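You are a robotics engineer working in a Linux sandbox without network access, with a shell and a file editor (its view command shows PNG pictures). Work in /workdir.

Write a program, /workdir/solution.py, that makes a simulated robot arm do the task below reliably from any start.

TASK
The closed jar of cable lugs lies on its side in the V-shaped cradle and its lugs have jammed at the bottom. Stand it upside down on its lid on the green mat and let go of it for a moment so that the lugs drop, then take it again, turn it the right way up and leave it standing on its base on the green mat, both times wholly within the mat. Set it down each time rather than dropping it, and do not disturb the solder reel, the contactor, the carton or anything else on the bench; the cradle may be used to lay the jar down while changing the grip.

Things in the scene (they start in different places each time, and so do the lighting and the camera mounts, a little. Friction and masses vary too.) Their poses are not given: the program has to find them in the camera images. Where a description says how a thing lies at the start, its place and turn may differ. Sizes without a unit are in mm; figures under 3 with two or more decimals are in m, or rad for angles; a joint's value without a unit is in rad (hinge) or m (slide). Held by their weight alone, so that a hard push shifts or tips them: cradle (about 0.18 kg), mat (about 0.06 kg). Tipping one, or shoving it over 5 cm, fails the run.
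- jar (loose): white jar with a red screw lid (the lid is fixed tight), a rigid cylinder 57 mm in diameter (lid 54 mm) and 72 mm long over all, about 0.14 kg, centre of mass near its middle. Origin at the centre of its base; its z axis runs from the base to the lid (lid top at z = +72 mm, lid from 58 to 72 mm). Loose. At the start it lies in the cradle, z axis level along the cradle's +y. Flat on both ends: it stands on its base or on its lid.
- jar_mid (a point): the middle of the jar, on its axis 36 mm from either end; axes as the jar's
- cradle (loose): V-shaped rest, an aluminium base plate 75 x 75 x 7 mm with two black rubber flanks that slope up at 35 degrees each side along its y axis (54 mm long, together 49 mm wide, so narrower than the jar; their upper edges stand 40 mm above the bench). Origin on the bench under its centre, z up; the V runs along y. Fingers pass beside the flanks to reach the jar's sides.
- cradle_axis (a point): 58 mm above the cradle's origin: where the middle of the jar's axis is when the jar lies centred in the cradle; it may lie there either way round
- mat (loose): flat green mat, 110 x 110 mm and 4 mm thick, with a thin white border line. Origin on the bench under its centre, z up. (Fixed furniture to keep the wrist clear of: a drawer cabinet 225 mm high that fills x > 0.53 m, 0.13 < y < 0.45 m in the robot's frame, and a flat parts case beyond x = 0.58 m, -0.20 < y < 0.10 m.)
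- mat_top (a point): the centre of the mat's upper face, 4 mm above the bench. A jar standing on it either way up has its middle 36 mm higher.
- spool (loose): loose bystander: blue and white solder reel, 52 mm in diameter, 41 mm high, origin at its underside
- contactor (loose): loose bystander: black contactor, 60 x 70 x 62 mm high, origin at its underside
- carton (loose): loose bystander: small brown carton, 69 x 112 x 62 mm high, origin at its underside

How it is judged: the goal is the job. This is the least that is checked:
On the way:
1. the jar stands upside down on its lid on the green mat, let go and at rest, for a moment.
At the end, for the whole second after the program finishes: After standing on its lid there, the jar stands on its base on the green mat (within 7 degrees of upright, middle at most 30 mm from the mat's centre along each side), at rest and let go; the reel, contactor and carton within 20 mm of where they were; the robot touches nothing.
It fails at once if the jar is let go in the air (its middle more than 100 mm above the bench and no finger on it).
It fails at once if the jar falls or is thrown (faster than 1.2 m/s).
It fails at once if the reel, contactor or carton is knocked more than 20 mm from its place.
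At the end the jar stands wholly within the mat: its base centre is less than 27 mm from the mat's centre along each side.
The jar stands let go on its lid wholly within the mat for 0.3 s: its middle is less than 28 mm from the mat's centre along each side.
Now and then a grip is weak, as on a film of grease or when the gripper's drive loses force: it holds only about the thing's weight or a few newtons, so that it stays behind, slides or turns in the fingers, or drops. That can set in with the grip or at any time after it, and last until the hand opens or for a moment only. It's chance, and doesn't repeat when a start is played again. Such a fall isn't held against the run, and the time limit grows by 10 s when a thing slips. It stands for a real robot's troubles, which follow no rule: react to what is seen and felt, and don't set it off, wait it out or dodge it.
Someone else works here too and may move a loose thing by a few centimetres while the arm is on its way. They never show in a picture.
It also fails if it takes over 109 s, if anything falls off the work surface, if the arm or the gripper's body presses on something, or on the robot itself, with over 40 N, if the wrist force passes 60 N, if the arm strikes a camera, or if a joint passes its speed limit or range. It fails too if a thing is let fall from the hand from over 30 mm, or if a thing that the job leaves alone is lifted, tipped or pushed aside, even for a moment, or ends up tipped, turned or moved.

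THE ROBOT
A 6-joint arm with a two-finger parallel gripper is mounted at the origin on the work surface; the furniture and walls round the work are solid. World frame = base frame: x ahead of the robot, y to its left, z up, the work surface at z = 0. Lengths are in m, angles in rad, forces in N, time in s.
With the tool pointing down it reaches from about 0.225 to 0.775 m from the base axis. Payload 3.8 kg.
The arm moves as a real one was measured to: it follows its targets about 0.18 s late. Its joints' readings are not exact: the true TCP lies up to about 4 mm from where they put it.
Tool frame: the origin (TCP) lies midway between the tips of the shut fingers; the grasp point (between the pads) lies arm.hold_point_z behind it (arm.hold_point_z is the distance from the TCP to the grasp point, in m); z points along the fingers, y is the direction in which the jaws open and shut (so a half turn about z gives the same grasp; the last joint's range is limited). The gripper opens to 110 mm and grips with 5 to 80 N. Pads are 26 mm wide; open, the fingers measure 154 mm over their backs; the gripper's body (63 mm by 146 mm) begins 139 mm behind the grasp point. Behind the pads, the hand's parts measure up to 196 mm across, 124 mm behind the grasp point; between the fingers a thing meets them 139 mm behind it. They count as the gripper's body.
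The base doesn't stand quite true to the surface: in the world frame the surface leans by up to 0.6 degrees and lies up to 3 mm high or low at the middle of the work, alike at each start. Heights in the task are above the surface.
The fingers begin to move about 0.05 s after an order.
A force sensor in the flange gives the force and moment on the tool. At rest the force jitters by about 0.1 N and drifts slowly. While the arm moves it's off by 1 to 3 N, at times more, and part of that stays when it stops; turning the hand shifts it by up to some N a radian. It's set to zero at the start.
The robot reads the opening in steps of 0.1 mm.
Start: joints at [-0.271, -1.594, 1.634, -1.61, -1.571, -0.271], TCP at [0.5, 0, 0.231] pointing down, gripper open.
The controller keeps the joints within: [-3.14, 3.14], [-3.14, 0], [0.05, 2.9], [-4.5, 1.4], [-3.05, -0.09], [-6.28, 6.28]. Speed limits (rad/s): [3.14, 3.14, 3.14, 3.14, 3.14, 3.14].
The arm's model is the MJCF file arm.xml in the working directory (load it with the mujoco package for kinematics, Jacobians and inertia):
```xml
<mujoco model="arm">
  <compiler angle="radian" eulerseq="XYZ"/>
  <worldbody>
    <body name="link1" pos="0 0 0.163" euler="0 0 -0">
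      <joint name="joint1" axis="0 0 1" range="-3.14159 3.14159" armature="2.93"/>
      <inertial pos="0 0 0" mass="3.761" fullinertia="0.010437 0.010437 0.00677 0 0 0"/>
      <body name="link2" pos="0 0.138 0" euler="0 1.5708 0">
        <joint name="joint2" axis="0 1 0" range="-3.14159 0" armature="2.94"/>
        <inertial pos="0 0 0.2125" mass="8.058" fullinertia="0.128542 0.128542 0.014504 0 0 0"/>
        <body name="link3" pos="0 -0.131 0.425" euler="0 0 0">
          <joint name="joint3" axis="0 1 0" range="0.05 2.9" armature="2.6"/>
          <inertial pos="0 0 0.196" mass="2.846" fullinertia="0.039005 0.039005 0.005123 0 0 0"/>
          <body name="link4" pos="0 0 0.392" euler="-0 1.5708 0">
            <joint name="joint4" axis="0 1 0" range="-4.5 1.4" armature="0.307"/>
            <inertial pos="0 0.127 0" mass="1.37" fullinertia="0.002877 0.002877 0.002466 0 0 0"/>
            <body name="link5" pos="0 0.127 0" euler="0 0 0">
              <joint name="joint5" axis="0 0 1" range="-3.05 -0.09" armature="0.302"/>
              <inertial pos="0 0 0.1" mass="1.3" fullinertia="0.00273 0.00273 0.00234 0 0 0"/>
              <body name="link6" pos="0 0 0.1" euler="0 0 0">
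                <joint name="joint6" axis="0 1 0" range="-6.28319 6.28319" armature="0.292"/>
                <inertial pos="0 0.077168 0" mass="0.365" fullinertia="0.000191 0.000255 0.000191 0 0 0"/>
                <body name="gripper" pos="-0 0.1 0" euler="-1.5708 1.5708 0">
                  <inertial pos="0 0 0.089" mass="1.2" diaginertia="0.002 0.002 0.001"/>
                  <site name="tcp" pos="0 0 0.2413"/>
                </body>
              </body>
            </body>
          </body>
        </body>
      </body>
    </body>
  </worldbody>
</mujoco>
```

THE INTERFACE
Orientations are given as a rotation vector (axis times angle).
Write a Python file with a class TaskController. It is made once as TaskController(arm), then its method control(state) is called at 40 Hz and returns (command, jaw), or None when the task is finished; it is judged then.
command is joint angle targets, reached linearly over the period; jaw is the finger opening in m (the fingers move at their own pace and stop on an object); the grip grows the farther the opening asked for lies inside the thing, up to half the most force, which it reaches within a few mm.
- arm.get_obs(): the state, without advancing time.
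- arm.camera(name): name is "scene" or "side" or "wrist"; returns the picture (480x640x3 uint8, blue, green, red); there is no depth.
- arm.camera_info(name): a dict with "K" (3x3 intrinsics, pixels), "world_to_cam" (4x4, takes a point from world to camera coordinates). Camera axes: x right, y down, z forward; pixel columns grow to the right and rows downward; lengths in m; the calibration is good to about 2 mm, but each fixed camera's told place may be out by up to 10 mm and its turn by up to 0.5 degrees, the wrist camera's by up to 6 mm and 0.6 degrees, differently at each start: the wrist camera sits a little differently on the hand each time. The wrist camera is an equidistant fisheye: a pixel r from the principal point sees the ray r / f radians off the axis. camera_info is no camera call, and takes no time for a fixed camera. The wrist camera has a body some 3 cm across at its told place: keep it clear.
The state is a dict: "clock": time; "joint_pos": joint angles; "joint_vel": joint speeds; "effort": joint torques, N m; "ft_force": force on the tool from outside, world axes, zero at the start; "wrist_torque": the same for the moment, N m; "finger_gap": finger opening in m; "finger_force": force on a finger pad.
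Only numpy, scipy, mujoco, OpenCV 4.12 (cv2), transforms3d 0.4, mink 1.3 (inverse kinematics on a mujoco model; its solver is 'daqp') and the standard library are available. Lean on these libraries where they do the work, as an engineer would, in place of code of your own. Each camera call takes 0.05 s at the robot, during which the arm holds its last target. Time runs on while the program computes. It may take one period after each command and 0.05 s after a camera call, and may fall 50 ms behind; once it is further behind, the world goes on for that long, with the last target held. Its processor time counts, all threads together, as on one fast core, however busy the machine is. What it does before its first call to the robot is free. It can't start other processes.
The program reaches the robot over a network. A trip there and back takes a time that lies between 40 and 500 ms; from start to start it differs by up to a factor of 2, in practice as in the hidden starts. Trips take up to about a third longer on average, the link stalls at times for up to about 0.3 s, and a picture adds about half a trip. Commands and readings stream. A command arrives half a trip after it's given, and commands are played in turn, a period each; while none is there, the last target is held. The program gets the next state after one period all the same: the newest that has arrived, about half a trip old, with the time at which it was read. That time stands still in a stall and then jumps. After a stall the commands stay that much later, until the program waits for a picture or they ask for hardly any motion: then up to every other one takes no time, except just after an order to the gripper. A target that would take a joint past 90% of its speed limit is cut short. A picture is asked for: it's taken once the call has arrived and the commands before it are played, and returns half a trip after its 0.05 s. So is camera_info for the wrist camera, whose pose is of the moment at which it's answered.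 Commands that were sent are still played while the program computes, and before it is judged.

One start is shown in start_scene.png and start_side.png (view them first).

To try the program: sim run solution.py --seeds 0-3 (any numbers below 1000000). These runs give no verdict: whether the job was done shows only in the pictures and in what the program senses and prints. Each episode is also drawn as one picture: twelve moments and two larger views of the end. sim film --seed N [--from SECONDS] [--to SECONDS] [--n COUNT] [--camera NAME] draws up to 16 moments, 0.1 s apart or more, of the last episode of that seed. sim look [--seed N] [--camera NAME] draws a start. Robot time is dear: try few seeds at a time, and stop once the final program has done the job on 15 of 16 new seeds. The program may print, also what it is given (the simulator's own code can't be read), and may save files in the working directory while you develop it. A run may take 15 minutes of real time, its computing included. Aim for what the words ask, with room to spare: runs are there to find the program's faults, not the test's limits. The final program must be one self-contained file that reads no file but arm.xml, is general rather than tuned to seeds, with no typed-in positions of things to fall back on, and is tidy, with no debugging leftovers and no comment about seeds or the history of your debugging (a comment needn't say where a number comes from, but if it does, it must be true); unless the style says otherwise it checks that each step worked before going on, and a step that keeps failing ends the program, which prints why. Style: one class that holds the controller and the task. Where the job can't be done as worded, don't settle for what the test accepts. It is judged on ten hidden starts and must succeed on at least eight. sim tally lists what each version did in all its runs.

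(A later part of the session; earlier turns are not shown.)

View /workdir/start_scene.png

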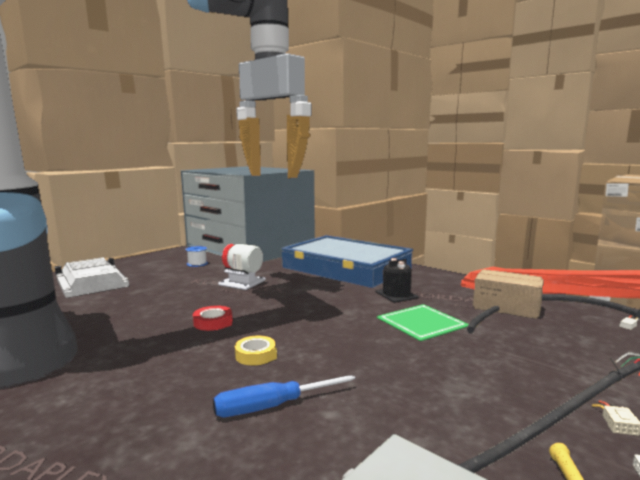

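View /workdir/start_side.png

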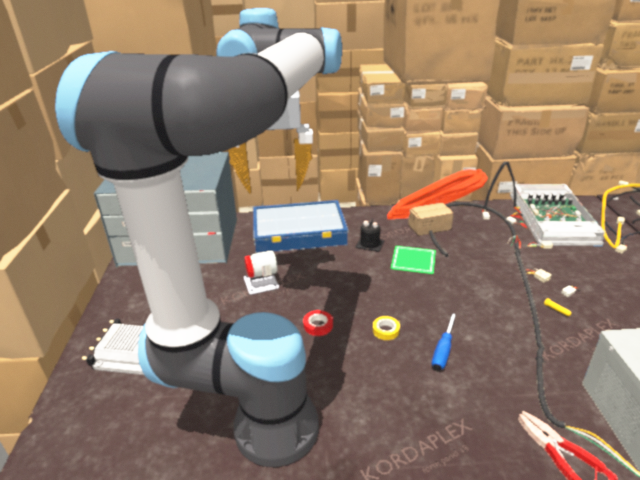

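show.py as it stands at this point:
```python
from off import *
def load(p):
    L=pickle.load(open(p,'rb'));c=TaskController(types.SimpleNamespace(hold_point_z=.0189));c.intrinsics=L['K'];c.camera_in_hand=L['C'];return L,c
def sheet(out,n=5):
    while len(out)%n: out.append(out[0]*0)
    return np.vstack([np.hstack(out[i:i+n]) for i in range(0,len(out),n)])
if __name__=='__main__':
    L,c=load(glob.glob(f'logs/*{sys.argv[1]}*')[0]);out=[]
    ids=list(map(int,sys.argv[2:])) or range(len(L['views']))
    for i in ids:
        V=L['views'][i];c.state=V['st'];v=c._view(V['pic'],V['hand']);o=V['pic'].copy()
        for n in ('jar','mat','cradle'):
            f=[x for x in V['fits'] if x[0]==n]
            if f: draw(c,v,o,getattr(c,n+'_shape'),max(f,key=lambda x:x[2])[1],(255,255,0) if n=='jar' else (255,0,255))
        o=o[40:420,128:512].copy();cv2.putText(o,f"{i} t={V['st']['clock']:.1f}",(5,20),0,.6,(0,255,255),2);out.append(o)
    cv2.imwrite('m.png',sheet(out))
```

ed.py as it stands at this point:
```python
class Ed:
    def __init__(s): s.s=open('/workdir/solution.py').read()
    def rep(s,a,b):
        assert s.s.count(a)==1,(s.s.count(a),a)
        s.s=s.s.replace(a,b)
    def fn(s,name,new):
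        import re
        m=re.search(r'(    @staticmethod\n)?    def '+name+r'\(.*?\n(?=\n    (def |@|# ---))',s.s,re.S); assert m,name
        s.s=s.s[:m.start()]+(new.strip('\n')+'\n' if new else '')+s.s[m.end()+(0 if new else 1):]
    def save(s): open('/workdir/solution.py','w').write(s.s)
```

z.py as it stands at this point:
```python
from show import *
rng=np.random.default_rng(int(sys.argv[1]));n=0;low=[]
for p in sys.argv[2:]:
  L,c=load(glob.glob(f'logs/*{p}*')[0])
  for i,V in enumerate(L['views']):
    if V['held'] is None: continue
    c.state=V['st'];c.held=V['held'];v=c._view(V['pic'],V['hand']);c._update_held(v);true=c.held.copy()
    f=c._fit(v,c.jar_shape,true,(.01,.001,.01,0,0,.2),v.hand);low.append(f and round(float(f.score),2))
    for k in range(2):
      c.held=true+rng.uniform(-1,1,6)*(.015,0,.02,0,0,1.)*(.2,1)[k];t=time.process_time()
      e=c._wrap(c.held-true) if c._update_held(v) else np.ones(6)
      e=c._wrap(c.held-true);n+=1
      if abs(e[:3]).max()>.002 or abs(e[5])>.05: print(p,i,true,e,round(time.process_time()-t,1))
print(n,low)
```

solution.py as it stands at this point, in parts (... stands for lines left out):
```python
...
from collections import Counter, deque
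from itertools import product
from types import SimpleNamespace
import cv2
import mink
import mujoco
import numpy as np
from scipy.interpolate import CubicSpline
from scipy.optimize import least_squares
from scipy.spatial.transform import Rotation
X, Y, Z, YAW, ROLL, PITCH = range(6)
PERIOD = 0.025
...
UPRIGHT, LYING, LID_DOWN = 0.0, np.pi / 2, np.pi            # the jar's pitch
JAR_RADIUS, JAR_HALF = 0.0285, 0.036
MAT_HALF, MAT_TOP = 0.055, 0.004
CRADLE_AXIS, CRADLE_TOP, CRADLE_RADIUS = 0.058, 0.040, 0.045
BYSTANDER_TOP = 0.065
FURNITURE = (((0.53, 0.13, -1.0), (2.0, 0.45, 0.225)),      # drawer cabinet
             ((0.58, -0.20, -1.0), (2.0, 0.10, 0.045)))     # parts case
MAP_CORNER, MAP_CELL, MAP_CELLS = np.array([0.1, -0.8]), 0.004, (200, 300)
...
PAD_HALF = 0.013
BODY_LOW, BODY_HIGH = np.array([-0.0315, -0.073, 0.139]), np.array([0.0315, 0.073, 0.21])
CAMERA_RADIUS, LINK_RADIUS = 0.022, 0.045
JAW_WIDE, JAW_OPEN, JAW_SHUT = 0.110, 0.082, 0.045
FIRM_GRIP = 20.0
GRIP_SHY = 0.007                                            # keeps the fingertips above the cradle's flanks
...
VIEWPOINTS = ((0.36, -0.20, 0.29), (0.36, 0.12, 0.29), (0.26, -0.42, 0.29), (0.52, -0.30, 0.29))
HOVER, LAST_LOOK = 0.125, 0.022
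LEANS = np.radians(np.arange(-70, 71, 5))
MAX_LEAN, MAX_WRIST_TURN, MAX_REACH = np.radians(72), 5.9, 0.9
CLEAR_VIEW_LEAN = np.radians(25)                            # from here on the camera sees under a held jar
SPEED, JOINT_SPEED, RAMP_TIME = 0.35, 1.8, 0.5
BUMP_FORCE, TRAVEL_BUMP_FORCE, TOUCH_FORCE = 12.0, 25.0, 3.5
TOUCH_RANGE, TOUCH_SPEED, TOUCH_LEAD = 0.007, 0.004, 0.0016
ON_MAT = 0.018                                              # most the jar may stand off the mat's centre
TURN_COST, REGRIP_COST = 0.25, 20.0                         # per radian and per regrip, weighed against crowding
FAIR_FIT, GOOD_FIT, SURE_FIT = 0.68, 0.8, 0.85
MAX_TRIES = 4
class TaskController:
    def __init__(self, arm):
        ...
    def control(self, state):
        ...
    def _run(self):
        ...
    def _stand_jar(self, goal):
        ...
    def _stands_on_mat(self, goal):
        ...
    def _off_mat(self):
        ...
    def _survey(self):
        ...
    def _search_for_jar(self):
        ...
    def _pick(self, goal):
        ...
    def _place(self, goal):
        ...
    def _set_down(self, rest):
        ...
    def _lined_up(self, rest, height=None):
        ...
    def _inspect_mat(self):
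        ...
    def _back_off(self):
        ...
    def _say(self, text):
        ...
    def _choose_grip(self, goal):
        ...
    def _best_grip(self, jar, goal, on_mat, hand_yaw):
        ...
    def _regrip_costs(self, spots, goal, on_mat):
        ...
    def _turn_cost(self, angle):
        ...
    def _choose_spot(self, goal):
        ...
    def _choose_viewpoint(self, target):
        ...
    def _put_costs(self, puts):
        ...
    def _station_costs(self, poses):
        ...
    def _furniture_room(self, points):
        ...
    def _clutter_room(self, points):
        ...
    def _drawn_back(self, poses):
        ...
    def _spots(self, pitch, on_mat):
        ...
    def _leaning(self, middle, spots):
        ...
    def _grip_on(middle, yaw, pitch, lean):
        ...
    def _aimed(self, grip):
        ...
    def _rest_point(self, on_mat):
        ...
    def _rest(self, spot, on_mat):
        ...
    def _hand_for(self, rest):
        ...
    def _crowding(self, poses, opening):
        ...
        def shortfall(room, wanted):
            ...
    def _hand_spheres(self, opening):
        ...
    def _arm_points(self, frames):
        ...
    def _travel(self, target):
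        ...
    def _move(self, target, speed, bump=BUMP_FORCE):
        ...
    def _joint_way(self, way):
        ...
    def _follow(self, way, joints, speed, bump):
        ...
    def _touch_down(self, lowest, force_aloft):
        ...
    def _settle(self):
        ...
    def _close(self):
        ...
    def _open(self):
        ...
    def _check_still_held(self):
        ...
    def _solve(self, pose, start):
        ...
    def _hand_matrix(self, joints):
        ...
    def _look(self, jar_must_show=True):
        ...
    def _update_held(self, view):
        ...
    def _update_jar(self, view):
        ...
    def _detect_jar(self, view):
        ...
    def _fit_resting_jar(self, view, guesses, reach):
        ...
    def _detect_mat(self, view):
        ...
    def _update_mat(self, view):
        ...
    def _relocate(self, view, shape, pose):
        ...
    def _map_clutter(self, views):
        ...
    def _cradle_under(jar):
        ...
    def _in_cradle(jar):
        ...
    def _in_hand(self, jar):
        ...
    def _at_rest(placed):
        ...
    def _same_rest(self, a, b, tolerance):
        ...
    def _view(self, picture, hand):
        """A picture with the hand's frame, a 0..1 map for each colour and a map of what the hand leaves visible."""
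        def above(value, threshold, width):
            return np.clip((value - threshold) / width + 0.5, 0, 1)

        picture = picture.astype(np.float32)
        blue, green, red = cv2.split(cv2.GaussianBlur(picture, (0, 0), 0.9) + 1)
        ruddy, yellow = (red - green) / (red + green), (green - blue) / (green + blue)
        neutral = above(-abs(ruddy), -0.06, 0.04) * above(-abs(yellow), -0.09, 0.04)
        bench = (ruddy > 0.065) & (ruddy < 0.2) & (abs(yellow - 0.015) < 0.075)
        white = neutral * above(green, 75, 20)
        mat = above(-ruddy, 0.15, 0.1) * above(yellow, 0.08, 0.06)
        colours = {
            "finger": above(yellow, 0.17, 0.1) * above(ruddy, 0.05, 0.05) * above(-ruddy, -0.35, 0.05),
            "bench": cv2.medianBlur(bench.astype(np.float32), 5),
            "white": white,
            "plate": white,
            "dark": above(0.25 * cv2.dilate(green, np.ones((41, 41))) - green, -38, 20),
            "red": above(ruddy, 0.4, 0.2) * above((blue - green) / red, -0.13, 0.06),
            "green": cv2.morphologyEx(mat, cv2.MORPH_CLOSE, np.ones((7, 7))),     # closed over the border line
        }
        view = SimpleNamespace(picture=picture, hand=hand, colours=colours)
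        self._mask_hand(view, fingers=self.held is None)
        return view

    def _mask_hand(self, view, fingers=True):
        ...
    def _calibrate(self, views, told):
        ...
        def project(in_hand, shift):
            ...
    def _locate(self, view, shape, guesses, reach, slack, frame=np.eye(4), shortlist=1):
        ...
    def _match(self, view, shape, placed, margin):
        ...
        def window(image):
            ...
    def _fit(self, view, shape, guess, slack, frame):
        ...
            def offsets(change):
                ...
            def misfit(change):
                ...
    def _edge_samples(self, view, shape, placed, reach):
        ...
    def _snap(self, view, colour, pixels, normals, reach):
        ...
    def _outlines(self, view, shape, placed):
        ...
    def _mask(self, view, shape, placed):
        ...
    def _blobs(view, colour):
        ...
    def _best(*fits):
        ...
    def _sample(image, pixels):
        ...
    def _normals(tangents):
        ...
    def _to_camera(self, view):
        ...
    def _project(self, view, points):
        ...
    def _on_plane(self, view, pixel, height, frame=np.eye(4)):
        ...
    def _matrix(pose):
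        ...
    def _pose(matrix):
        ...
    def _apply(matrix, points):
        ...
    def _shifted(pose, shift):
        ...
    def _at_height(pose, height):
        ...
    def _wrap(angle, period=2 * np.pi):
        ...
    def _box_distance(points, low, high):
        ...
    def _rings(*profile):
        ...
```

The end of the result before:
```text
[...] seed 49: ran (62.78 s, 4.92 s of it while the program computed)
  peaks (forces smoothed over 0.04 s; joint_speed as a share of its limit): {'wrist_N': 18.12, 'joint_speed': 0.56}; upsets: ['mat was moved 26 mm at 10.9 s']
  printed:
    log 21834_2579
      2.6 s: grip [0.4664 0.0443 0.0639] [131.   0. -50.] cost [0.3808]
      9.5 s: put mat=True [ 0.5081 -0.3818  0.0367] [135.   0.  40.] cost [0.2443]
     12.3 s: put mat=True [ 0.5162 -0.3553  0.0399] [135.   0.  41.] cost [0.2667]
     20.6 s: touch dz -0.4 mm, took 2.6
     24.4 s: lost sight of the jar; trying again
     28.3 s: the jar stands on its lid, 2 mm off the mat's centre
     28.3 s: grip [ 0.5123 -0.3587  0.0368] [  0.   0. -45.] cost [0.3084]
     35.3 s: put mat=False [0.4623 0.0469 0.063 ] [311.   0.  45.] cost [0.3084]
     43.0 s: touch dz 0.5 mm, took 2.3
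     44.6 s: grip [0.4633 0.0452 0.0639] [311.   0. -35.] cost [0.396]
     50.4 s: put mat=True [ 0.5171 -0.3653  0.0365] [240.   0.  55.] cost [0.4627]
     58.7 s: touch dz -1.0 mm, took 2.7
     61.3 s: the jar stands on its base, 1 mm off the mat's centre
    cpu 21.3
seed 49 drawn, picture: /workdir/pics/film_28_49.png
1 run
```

```bash
cd /workdir; export OMP_NUM_THREADS=1 OPENBLAS_NUM_THREADS=1; python show.py 21834 6 7 8 9 10; cat > z.py <<'E'
from show import *
import solution;solution.FAIR_FIT=0
L,c=load(glob.glob('logs/*21834*')[0]);out=[]
for i in (8,9):
    V=L['views'][i];c.state=V['st'];v=c._view(V['pic'],V['hand']);j=L['views'][8]['jar']
    f=c._fit_resting_jar(v,[j],.03);print(j,f,f and c._match(v,c.jar_shape,c._matrix(f.pose),0))
    o=cv2.resize(V['pic'],None,fx=4,fy=4);w=cv2.resize(np.dstack([v.colours['white'],v.colours['green']*.5,v.colours['red']])*255,None,fx=4,fy=4).astype(np.uint8)
    if f: draw(c,v,o,c.jar_shape,c._matrix(f.pose),(255,255,0),4)
    x,y=(c._project(v,j[:3])*4).astype(int);out+=[a[y-240:y+240,x-240:x+240] for a in (o,w)]
cv2.imwrite('m.png',np.vstack([cv2.imread('m.png'),np.hstack(out)]))
E
python z.py
```

View /workdir/m.png

```text
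[ 0.5208 -0.3597  0.0389 -0.7854  0.      3.1416] namespace(pose=array([ 0.5208, -0.3597,  0.039 , -0.7854,  0.    ,  3.1416]), score=np.float64(0.6469121059191596)) (array([[0.5619]], dtype=float32), np.float32(1.0))
[ 0.5208 -0.3597  0.0389 -0.7854  0.      3.1416] namespace(pose=array([ 0.5207, -0.3597,  0.0391, -0.7854,  0.    ,  3.1416]), score=np.float64(0.6447831770193946)) (array([[0.5576]], dtype=float32), np.float32(1.0))
```

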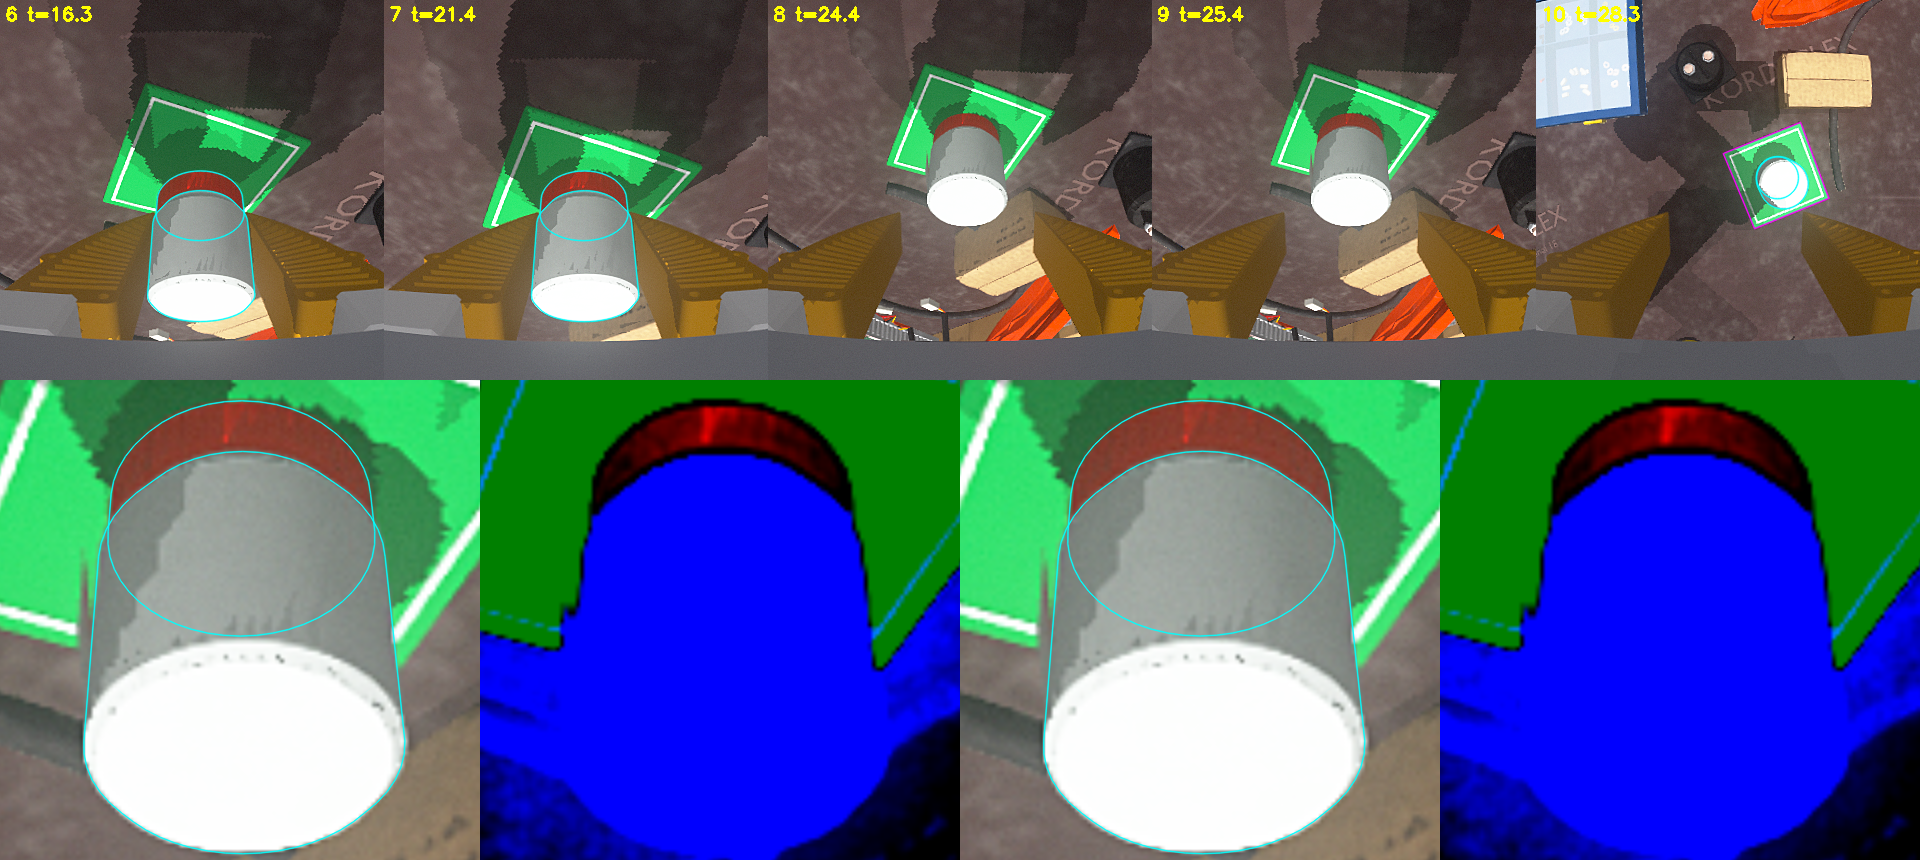

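```bash
cd /workdir; export OMP_NUM_THREADS=1 OPENBLAS_NUM_THREADS=1; cat > z.py <<'E'
from show import *
import solution;solution.FAIR_FIT=0.3
for p in sys.argv[1:]:
  L,c=load(glob.glob(f'logs/*{p}*')[0]);sc=[];d=[]
  for i,V in enumerate(L['views']):
    F=[x for x in V['fits'] if x[0]=='jar']
    if not F and V['jar'] is None: continue
    M=max(F,key=lambda x:x[2])[1] if F else c._matrix(V['jar'])
    c.state=V['st'];c.held=V['held'];v=c._view(V['pic'],V['hand'])
    if c.held is None: f=c._fit_resting_jar(v,[c._at_rest(M)],.03);N=f and c._matrix(f.pose)
    else: f=c._fit(v,c.jar_shape,c.held,(.01,.001,.01,0,0,.2),v.hand);N=f and v.hand@c._matrix(f.pose)
    sc.append(f.score if f else 0);d.append(np.linalg.norm((N-M)[:3,3])*1000 if f else 0)
  print(p,np.sort(sc)[:4].round(2),np.median(sc).round(2),np.sort(d)[-2:].round(1))
E
A="21834 21053 20889 19793 20298 19484_2080 19484_2085 19484_2083 19484_2088 18949_1938 21250 21437"
echo $A | xargs -n3 -P4 python z.py | sort
python - <<'E'
from ed import Ed
e=Ed()
e.rep("above(ruddy, 0.4, 0.2) * above((blue - green) / red, -0.13, 0.06)","above(ruddy, 0.27, 0.1) * above((blue - green) / red, -0.17, 0.06)")
e.rep("neutral = above(-abs(ruddy), -0.06, 0.04)","neutral = above(-abs(ruddy), -0.05, 0.04)")
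e.save()
E
echo; echo $A | xargs -n3 -P4 python z.py | sort
```

```text
18949_1938 [0.74 0.86 0.88 0.89] 0.92 [1.8 4.9]
19484_2080 [0.86 0.86 0.86 0.87] 0.91 [0.6 1.3]
19484_2083 [0.84 0.85 0.86 0.88] 0.91 [0.5 1.2]
19484_2085 [0.82 0.88 0.88 0.9 ] 0.92 [0.6 0.6]
19484_2088 [0.86 0.88 0.88 0.89] 0.92 [0.2 1.7]
19793 [0.78 0.78 0.84 0.85] 0.92 [0.3 1.1]
20298 [0.85 0.87 0.87 0.88] 0.91 [0.4 1.8]
20889 [0.86 0.86 0.87 0.89] 0.93 [0.3 0.8]
21053 [0.7  0.75 0.75 0.77] 0.88 [0.4 1.4]
21250 [0.84 0.87 0.88 0.89] 0.94 [0.5 1.3]
21437 [0.84 0.86 0.88 0.89] 0.91 [0.5 1.1]
21834 [0.65 0.71 0.73 0.8 ] 0.88 [0.6 1.5]

18949_1938 [0.83 0.87 0.89 0.91] 0.92 [1.8 5.2]
19484_2080 [0.86 0.87 0.87 0.87] 0.91 [0.6 1.3]
19484_2083 [0.85 0.85 0.87 0.89] 0.92 [0.4 0.8]
19484_2085 [0.87 0.88 0.9  0.91] 0.93 [0.7 0.7]
19484_2088 [0.87 0.88 0.88 0.89] 0.93 [0.4 1.6]
19793 [0.79 0.79 0.85 0.86] 0.92 [0.2 1.2]
20298 [0.87 0.87 0.88 0.89] 0.92 [0.4 1.8]
20889 [0.87 0.87 0.87 0.9 ] 0.93 [0.3 0.7]
21053 [0.82 0.83 0.84 0.84] 0.92 [0.9 1. ]
21250 [0.84 0.87 0.89 0.89] 0.94 [0.5 1.3]
21437 [0.85 0.86 0.88 0.9 ] 0.91 [0.5 0.8]
21834 [0.82 0.83 0.86 0.88] 0.92 [0.6 1. ]
```

```bash
cd /workdir; md5sum solution.py; sim run solution.py --seeds 1000-1003; sim run solution.py --seeds 1004-1007
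```

```text
dbf364242df08c554da05e31da576977  solution.py
seed 1000: ran (53.66 s, 1.27 s of it while the program computed)
  peaks (forces smoothed over 0.04 s; joint_speed as a share of its limit): {'wrist_N': 15.8, 'joint_speed': 0.56}; upsets: ['mat was moved 30 mm at 1.1 s']
  printed:
     20.1 s: the jar stands on its lid, 1 mm off the mat's centre
     52.3 s: the jar stands on its base, 2 mm off the mat's centre
seed 1001: ran (53.64 s, 1.87 s of it while the program computed)
  peaks (forces smoothed over 0.04 s; joint_speed as a share of its limit): {'wrist_N': 7.95, 'joint_speed': 0.57}; upsets: ['mat was moved 31 mm at 5.2 s']
  printed:
     21.1 s: the jar stands on its lid, 1 mm off the mat's centre
     52.3 s: the jar stands on its base, 1 mm off the mat's centre
seed 1002: ran (52.26 s, 2.13 s of it while the program computed)
  peaks (forces smoothed over 0.04 s; joint_speed as a share of its limit): {'wrist_N': 14.93, 'joint_speed': 0.57}
  printed:
     19.7 s: the jar stands on its lid, 1 mm off the mat's centre
     50.9 s: the jar stands on its base, 0 mm off the mat's centre
seed 1003: ran (55.65 s, 1.96 s of it while the program computed)
  peaks (forces smoothed over 0.04 s; joint_speed as a share of its limit): {'wrist_N': 12.78, 'joint_speed': 0.57}; upsets: ['mat was moved 34 mm at 4.9 s']
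  printed:
     21.7 s: the jar stands on its lid, 1 mm off the mat's centre
     54.2 s: the jar stands on its base, 0 mm off the mat's centre
seed 1000 drawn, picture: /workdir/pics/film_32_1000.png
seed 1001 drawn, picture: /workdir/pics/film_32_1001.png
seed 1002 drawn, picture: /workdir/pics/film_32_1002.png
seed 1003 drawn, picture: /workdir/pics/film_32_1003.png
4 run
seed 1004: ran (52.17 s, 1.98 s of it while the program computed)
  peaks (forces smoothed over 0.04 s; joint_speed as a share of its limit): {'wrist_N': 6.49, 'joint_speed': 0.57}; upsets: ['mat was moved 32 mm at 4.8 s']
  printed:
     20.2 s: the jar stands on its lid, 1 mm off the mat's centre
     50.8 s: the jar stands on its base, 1 mm off the mat's centre
seed 1005: ran (49.83 s, 1.96 s of it while the program computed)
  peaks (forces smoothed over 0.04 s; joint_speed as a share of its limit): {'wrist_N': 6.54, 'joint_speed': 0.56}
  printed:
     18.4 s: the jar stands on its lid, 1 mm off the mat's centre
     48.4 s: the jar stands on its base, 1 mm off the mat's centre
seed 1006: ran (56.78 s, 2.23 s of it while the program computed)
  peaks (forces smoothed over 0.04 s; joint_speed as a share of its limit): {'wrist_N': 12.91, 'joint_speed': 0.57}; upsets: ['mat was moved 27 mm at 10.1 s']
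  printed:
     22.1 s: the jar stands on its lid, 1 mm off the mat's centre
     55.3 s: the jar stands on its base, 1 mm off the mat's centre
seed 1007: ran (53.49 s, 1.88 s of it while the program computed)
  peaks (forces smoothed over 0.04 s; joint_speed as a share of its limit): {'wrist_N': 13.72, 'joint_speed': 0.57}; upsets: ['mat was moved 19 mm at 1.0 s']
  printed:
     19.3 s: the jar stands on its lid, 0 mm off the mat's centre
     52.1 s: the jar stands on its base, 1 mm off the mat's centre
seed 1004 drawn, picture: /workdir/pics/film_36_1004.png
seed 1005 drawn, picture: /workdir/pics/film_36_1005.png
seed 1006 drawn, picture: /workdir/pics/film_36_1006.png
seed 1007 drawn, picture: /workdir/pics/film_36_1007.png
4 run
```

```bash
cd /workdir; sim run solution.py --seeds 1008-1011; sim run solution.py --seeds 1012-1015
```

```text
seed 1008: ran (61.19 s, 3.45 s of it while the program computed)
  peaks (forces smoothed over 0.04 s; joint_speed as a share of its limit): {'wrist_N': 9.76, 'joint_speed': 0.57}; upsets: ['mat was moved 19 mm at 1.2 s']
  printed:
     20.5 s: the jar stands on its lid, 1 mm off the mat's centre
     42.2 s: the jar slipped out of the fingers; trying again
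     59.7 s: the jar stands on its base, 1 mm off the mat's centre
seed 1009: ran (53.33 s, 2.67 s of it while the program computed)
  peaks (forces smoothed over 0.04 s; joint_speed as a share of its limit): {'wrist_N': 7.22, 'joint_speed': 0.57}; upsets: ['mat was moved 32 mm at 4.8 s']
  printed:
     20.1 s: the jar stands on its lid, 1 mm off the mat's centre
     51.9 s: the jar stands on its base, 1 mm off the mat's centre
seed 1010: ran (55.01 s, 1.87 s of it while the program computed)
  peaks (forces smoothed over 0.04 s; joint_speed as a share of its limit): {'wrist_N': 13.33, 'joint_speed': 0.57}
  printed:
     20.4 s: the jar stands on its lid, 2 mm off the mat's centre
     53.5 s: the jar stands on its base, 1 mm off the mat's centre
seed 1011: ran (52.41 s, 2.12 s of it while the program computed)
  peaks (forces smoothed over 0.04 s; joint_speed as a share of its limit): {'wrist_N': 10.87, 'joint_speed': 0.57}; upsets: ['mat was moved 32 mm at 9.8 s']
  printed:
     20.3 s: the jar stands on its lid, 2 mm off the mat's centre
     51.0 s: the jar stands on its base, 1 mm off the mat's centre
seed 1008 drawn, picture: /workdir/pics/film_40_1008.png
seed 1009 drawn, picture: /workdir/pics/film_40_1009.png
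seed 1010 drawn, picture: /workdir/pics/film_40_1010.png
seed 1011 drawn, picture: /workdir/pics/film_40_1011.png
4 run
seed 1012: ran (58.03 s, 2.57 s of it while the program computed)
  peaks (forces smoothed over 0.04 s; joint_speed as a share of its limit): {'wrist_N': 10.64, 'joint_speed': 0.57}
  printed:
     21.2 s: the jar stands on its lid, 1 mm off the mat's centre
     56.6 s: the jar stands on its base, 0 mm off the mat's centre
seed 1013: ran (52.73 s, 2.52 s of it while the program computed)
  peaks (forces smoothed over 0.04 s; joint_speed as a share of its limit): {'wrist_N': 8.05, 'joint_speed': 0.57}; upsets: ['mat was moved 30 mm at 5.3 s']
  printed:
     20.9 s: the jar stands on its lid, 2 mm off the mat's centre
     51.3 s: the jar stands on its base, 2 mm off the mat's centre
seed 1014: ran (61.28 s, 2.81 s of it while the program computed)
  peaks (forces smoothed over 0.04 s; joint_speed as a share of its limit): {'wrist_N': 14.2, 'joint_speed': 0.57}
  printed:
     20.0 s: the jar stands on its lid, 0 mm off the mat's centre
     42.7 s: the grip is not firm; trying again
     59.9 s: the jar stands on its base, 1 mm off the mat's centre
seed 1015: ran (56.53 s, 2.71 s of it while the program computed)
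  peaks (forces smoothed over 0.04 s; joint_speed as a share of its limit): {'wrist_N': 12.65, 'joint_speed': 0.57}; upsets: ['mat was moved 29 mm at 10.3 s']
  printed:
     22.4 s: the jar stands on its lid, 0 mm off the mat's centre
     55.1 s: the jar stands on its base, 0 mm off the mat's centre
seed 1012 drawn, picture: /workdir/pics/film_44_1012.png
seed 1013 drawn, picture: /workdir/pics/film_44_1013.png
seed 1014 drawn, picture: /workdir/pics/film_44_1014.png
seed 1015 drawn, picture: /workdir/pics/film_44_1015.png
4 run
```

```bash
cd /workdir; python - <<'E'
import cv2,numpy as np,glob
E=[];D=[]
for s in range(1000,1016):
    im=cv2.imread(glob.glob(f'pics/film_*_{s}.png')[0])
    e=cv2.resize(im[800:1010,770:1090],(480,315),interpolation=cv2.INTER_CUBIC);cv2.putText(e,str(s),(5,305),0,.7,(0,255,255),2);E.append(e)
    a,b=im[95:185,60:300],im[545:635,960:1200]
    D.append(np.vstack([cv2.resize(x,None,fx=2,fy=2,interpolation=cv2.INTER_CUBIC) for x in (a,b)]+[np.full((8,480,3),255,np.uint8)]))
g=lambda L:np.vstack([np.hstack(L[i:i+4]) for i in range(0,16,4)])
cv2.imwrite('m.png',g(E));cv2.imwrite('m2.png',g(D))
E
sim tally | tail -25; md5sum solution.py; grep -nE "seed|open\(|print\(" solution.py
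```

View /workdir/m.png

View /workdir/m2.png

```text
version 1, probe.py: 8 runs, on seeds 0-7; peak wrist force 0 N, highest fall 0 mm, largest shift of a thing to be left alone 0 mm
version 2, dev.py: 1 runs, on seeds 0; peak wrist force 41 N, highest fall 1 mm, largest shift of a thing to be left alone 272 mm
version 3, dev.py: 2 runs, on seeds 0-1; peak wrist force 10 N, highest fall 0 mm, largest shift of a thing to be left alone 1 mm
version 4, dev.py: 3 runs, on seeds 0-2; peak wrist force 25 N, highest fall 0 mm, largest shift of a thing to be left alone 1 mm
version 5, dev.py: 4 runs, on seeds 3-6; peak wrist force 16 N, highest fall 0 mm, largest shift of a thing to be left alone 1 mm
version 6, dev.py: 4 runs, on seeds 28,33,35,38; peak wrist force 15 N, highest fall 0 mm, largest shift of a thing to be left alone 1 mm
version 7, dev.py: 2 runs, on seeds 33,38; peak wrist force 8 N, highest fall 0 mm, largest shift of a thing to be left alone 1 mm
version 8, dev2.py: 1 runs, on seeds 2; peak wrist force 8 N, highest fall 18 mm, largest shift of a thing to be left alone 0 mm
version 9, dev5.py: 1 runs, on seeds 5; peak wrist force 14 N, highest fall 17 mm, largest shift of a thing to be left alone 0 mm
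version 10, dev4.py: 1 runs, on seeds 4; peak wrist force 9 N, highest fall 31 mm, largest shift of a thing to be left alone 0 mm
version 11, dev.py: 1 runs, on seeds 49; peak wrist force 18 N, highest fall 0 mm, largest shift of a thing to be left alone 0 mm
version 12, solution.py as it stands: 16 runs, on seeds 1000-1015; peak wrist force 16 N, highest fall 0 mm, largest shift of a thing to be left alone 1 mm
dbf364242df08c554da05e31da576977  solution.py
247:        yield from self._open()
271:            yield from self._open()
275:        print(f"{self.state['clock']:5.1f} s: {text}")
562:    def _open(self):
```

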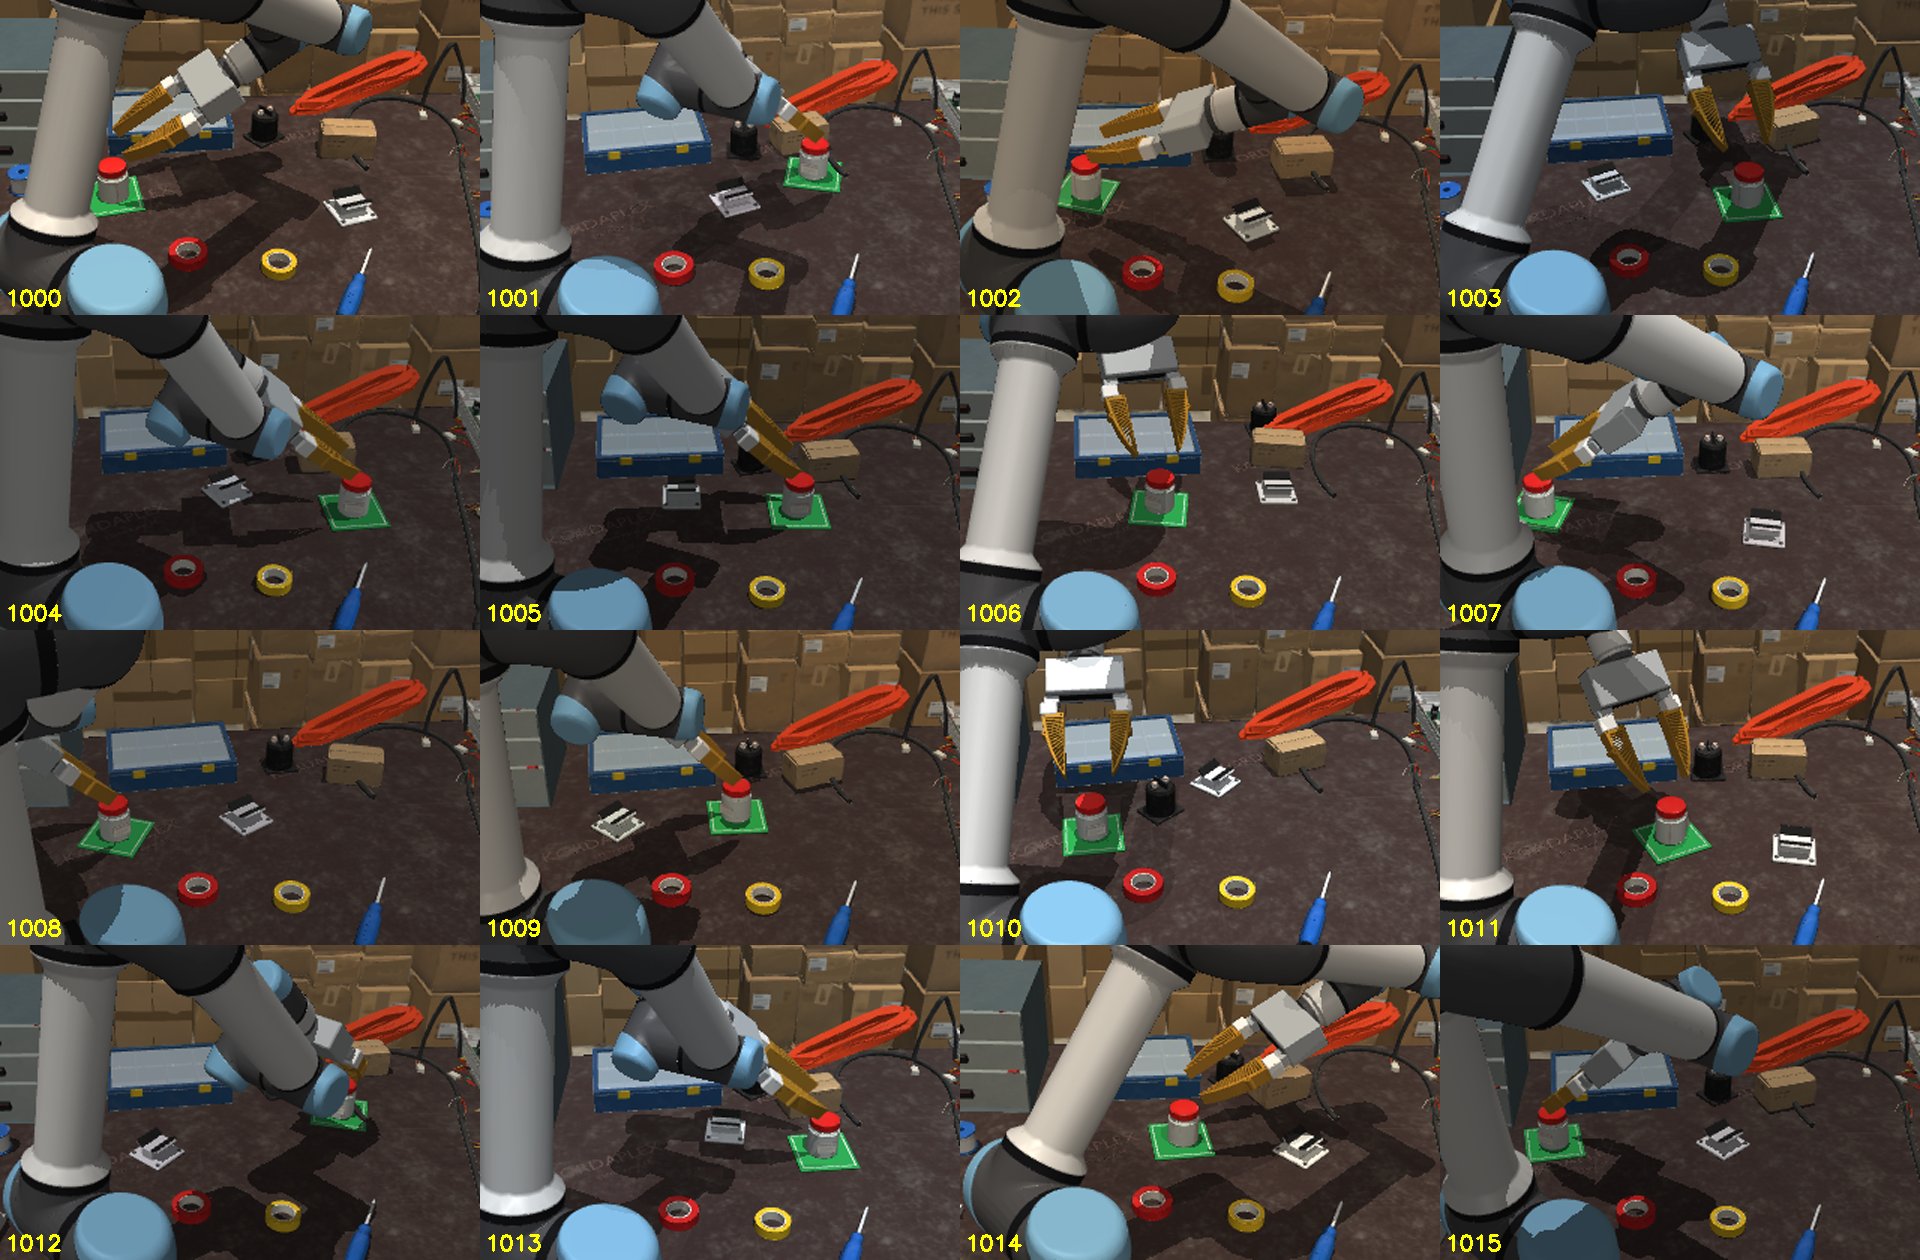

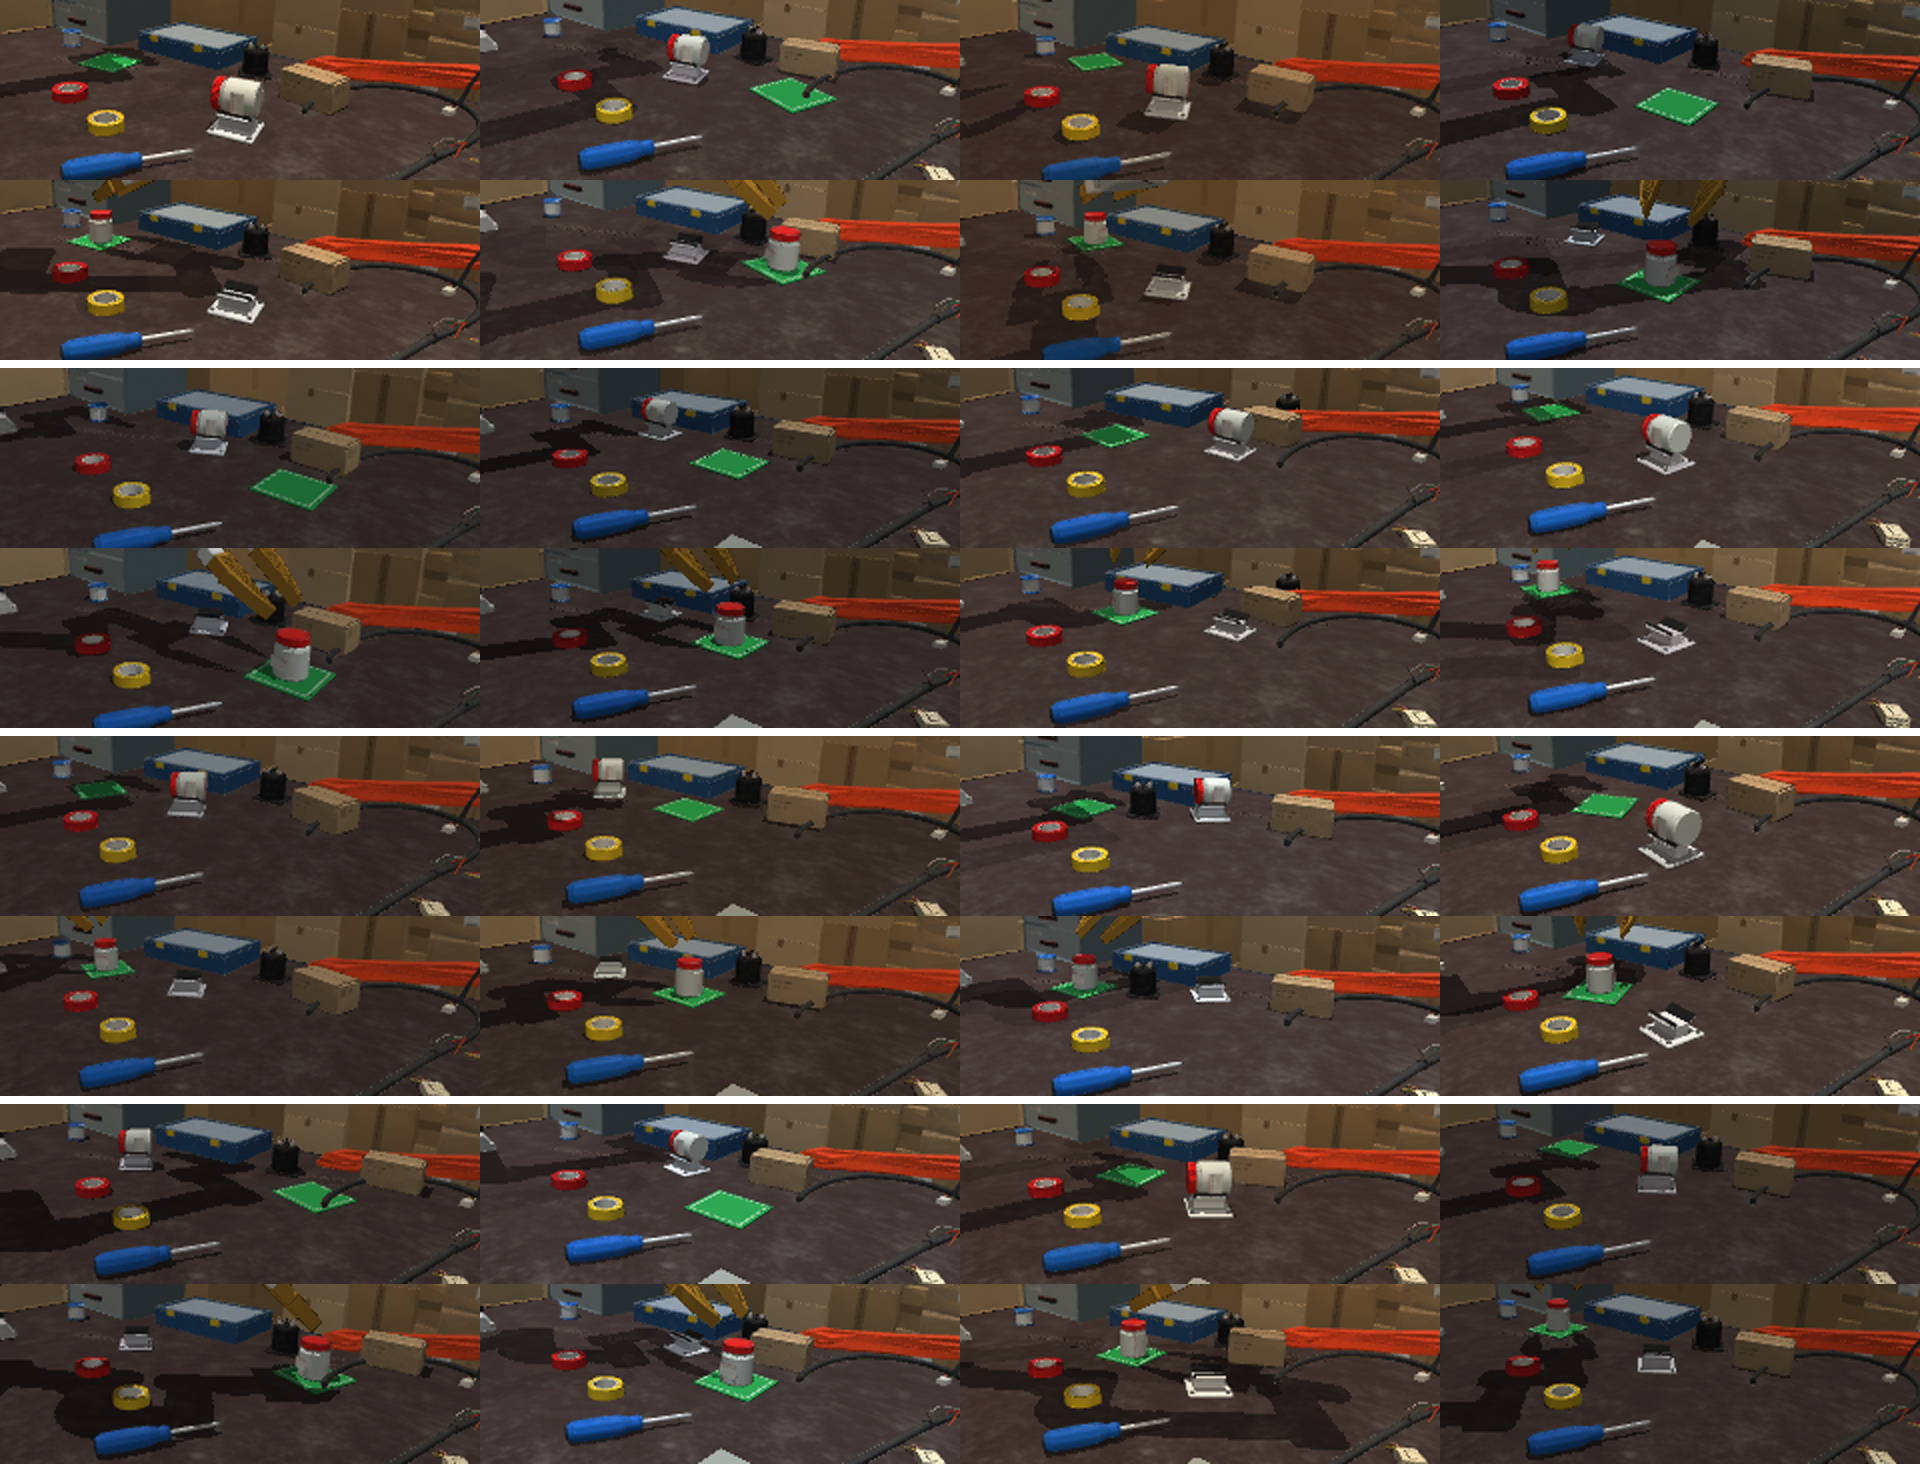

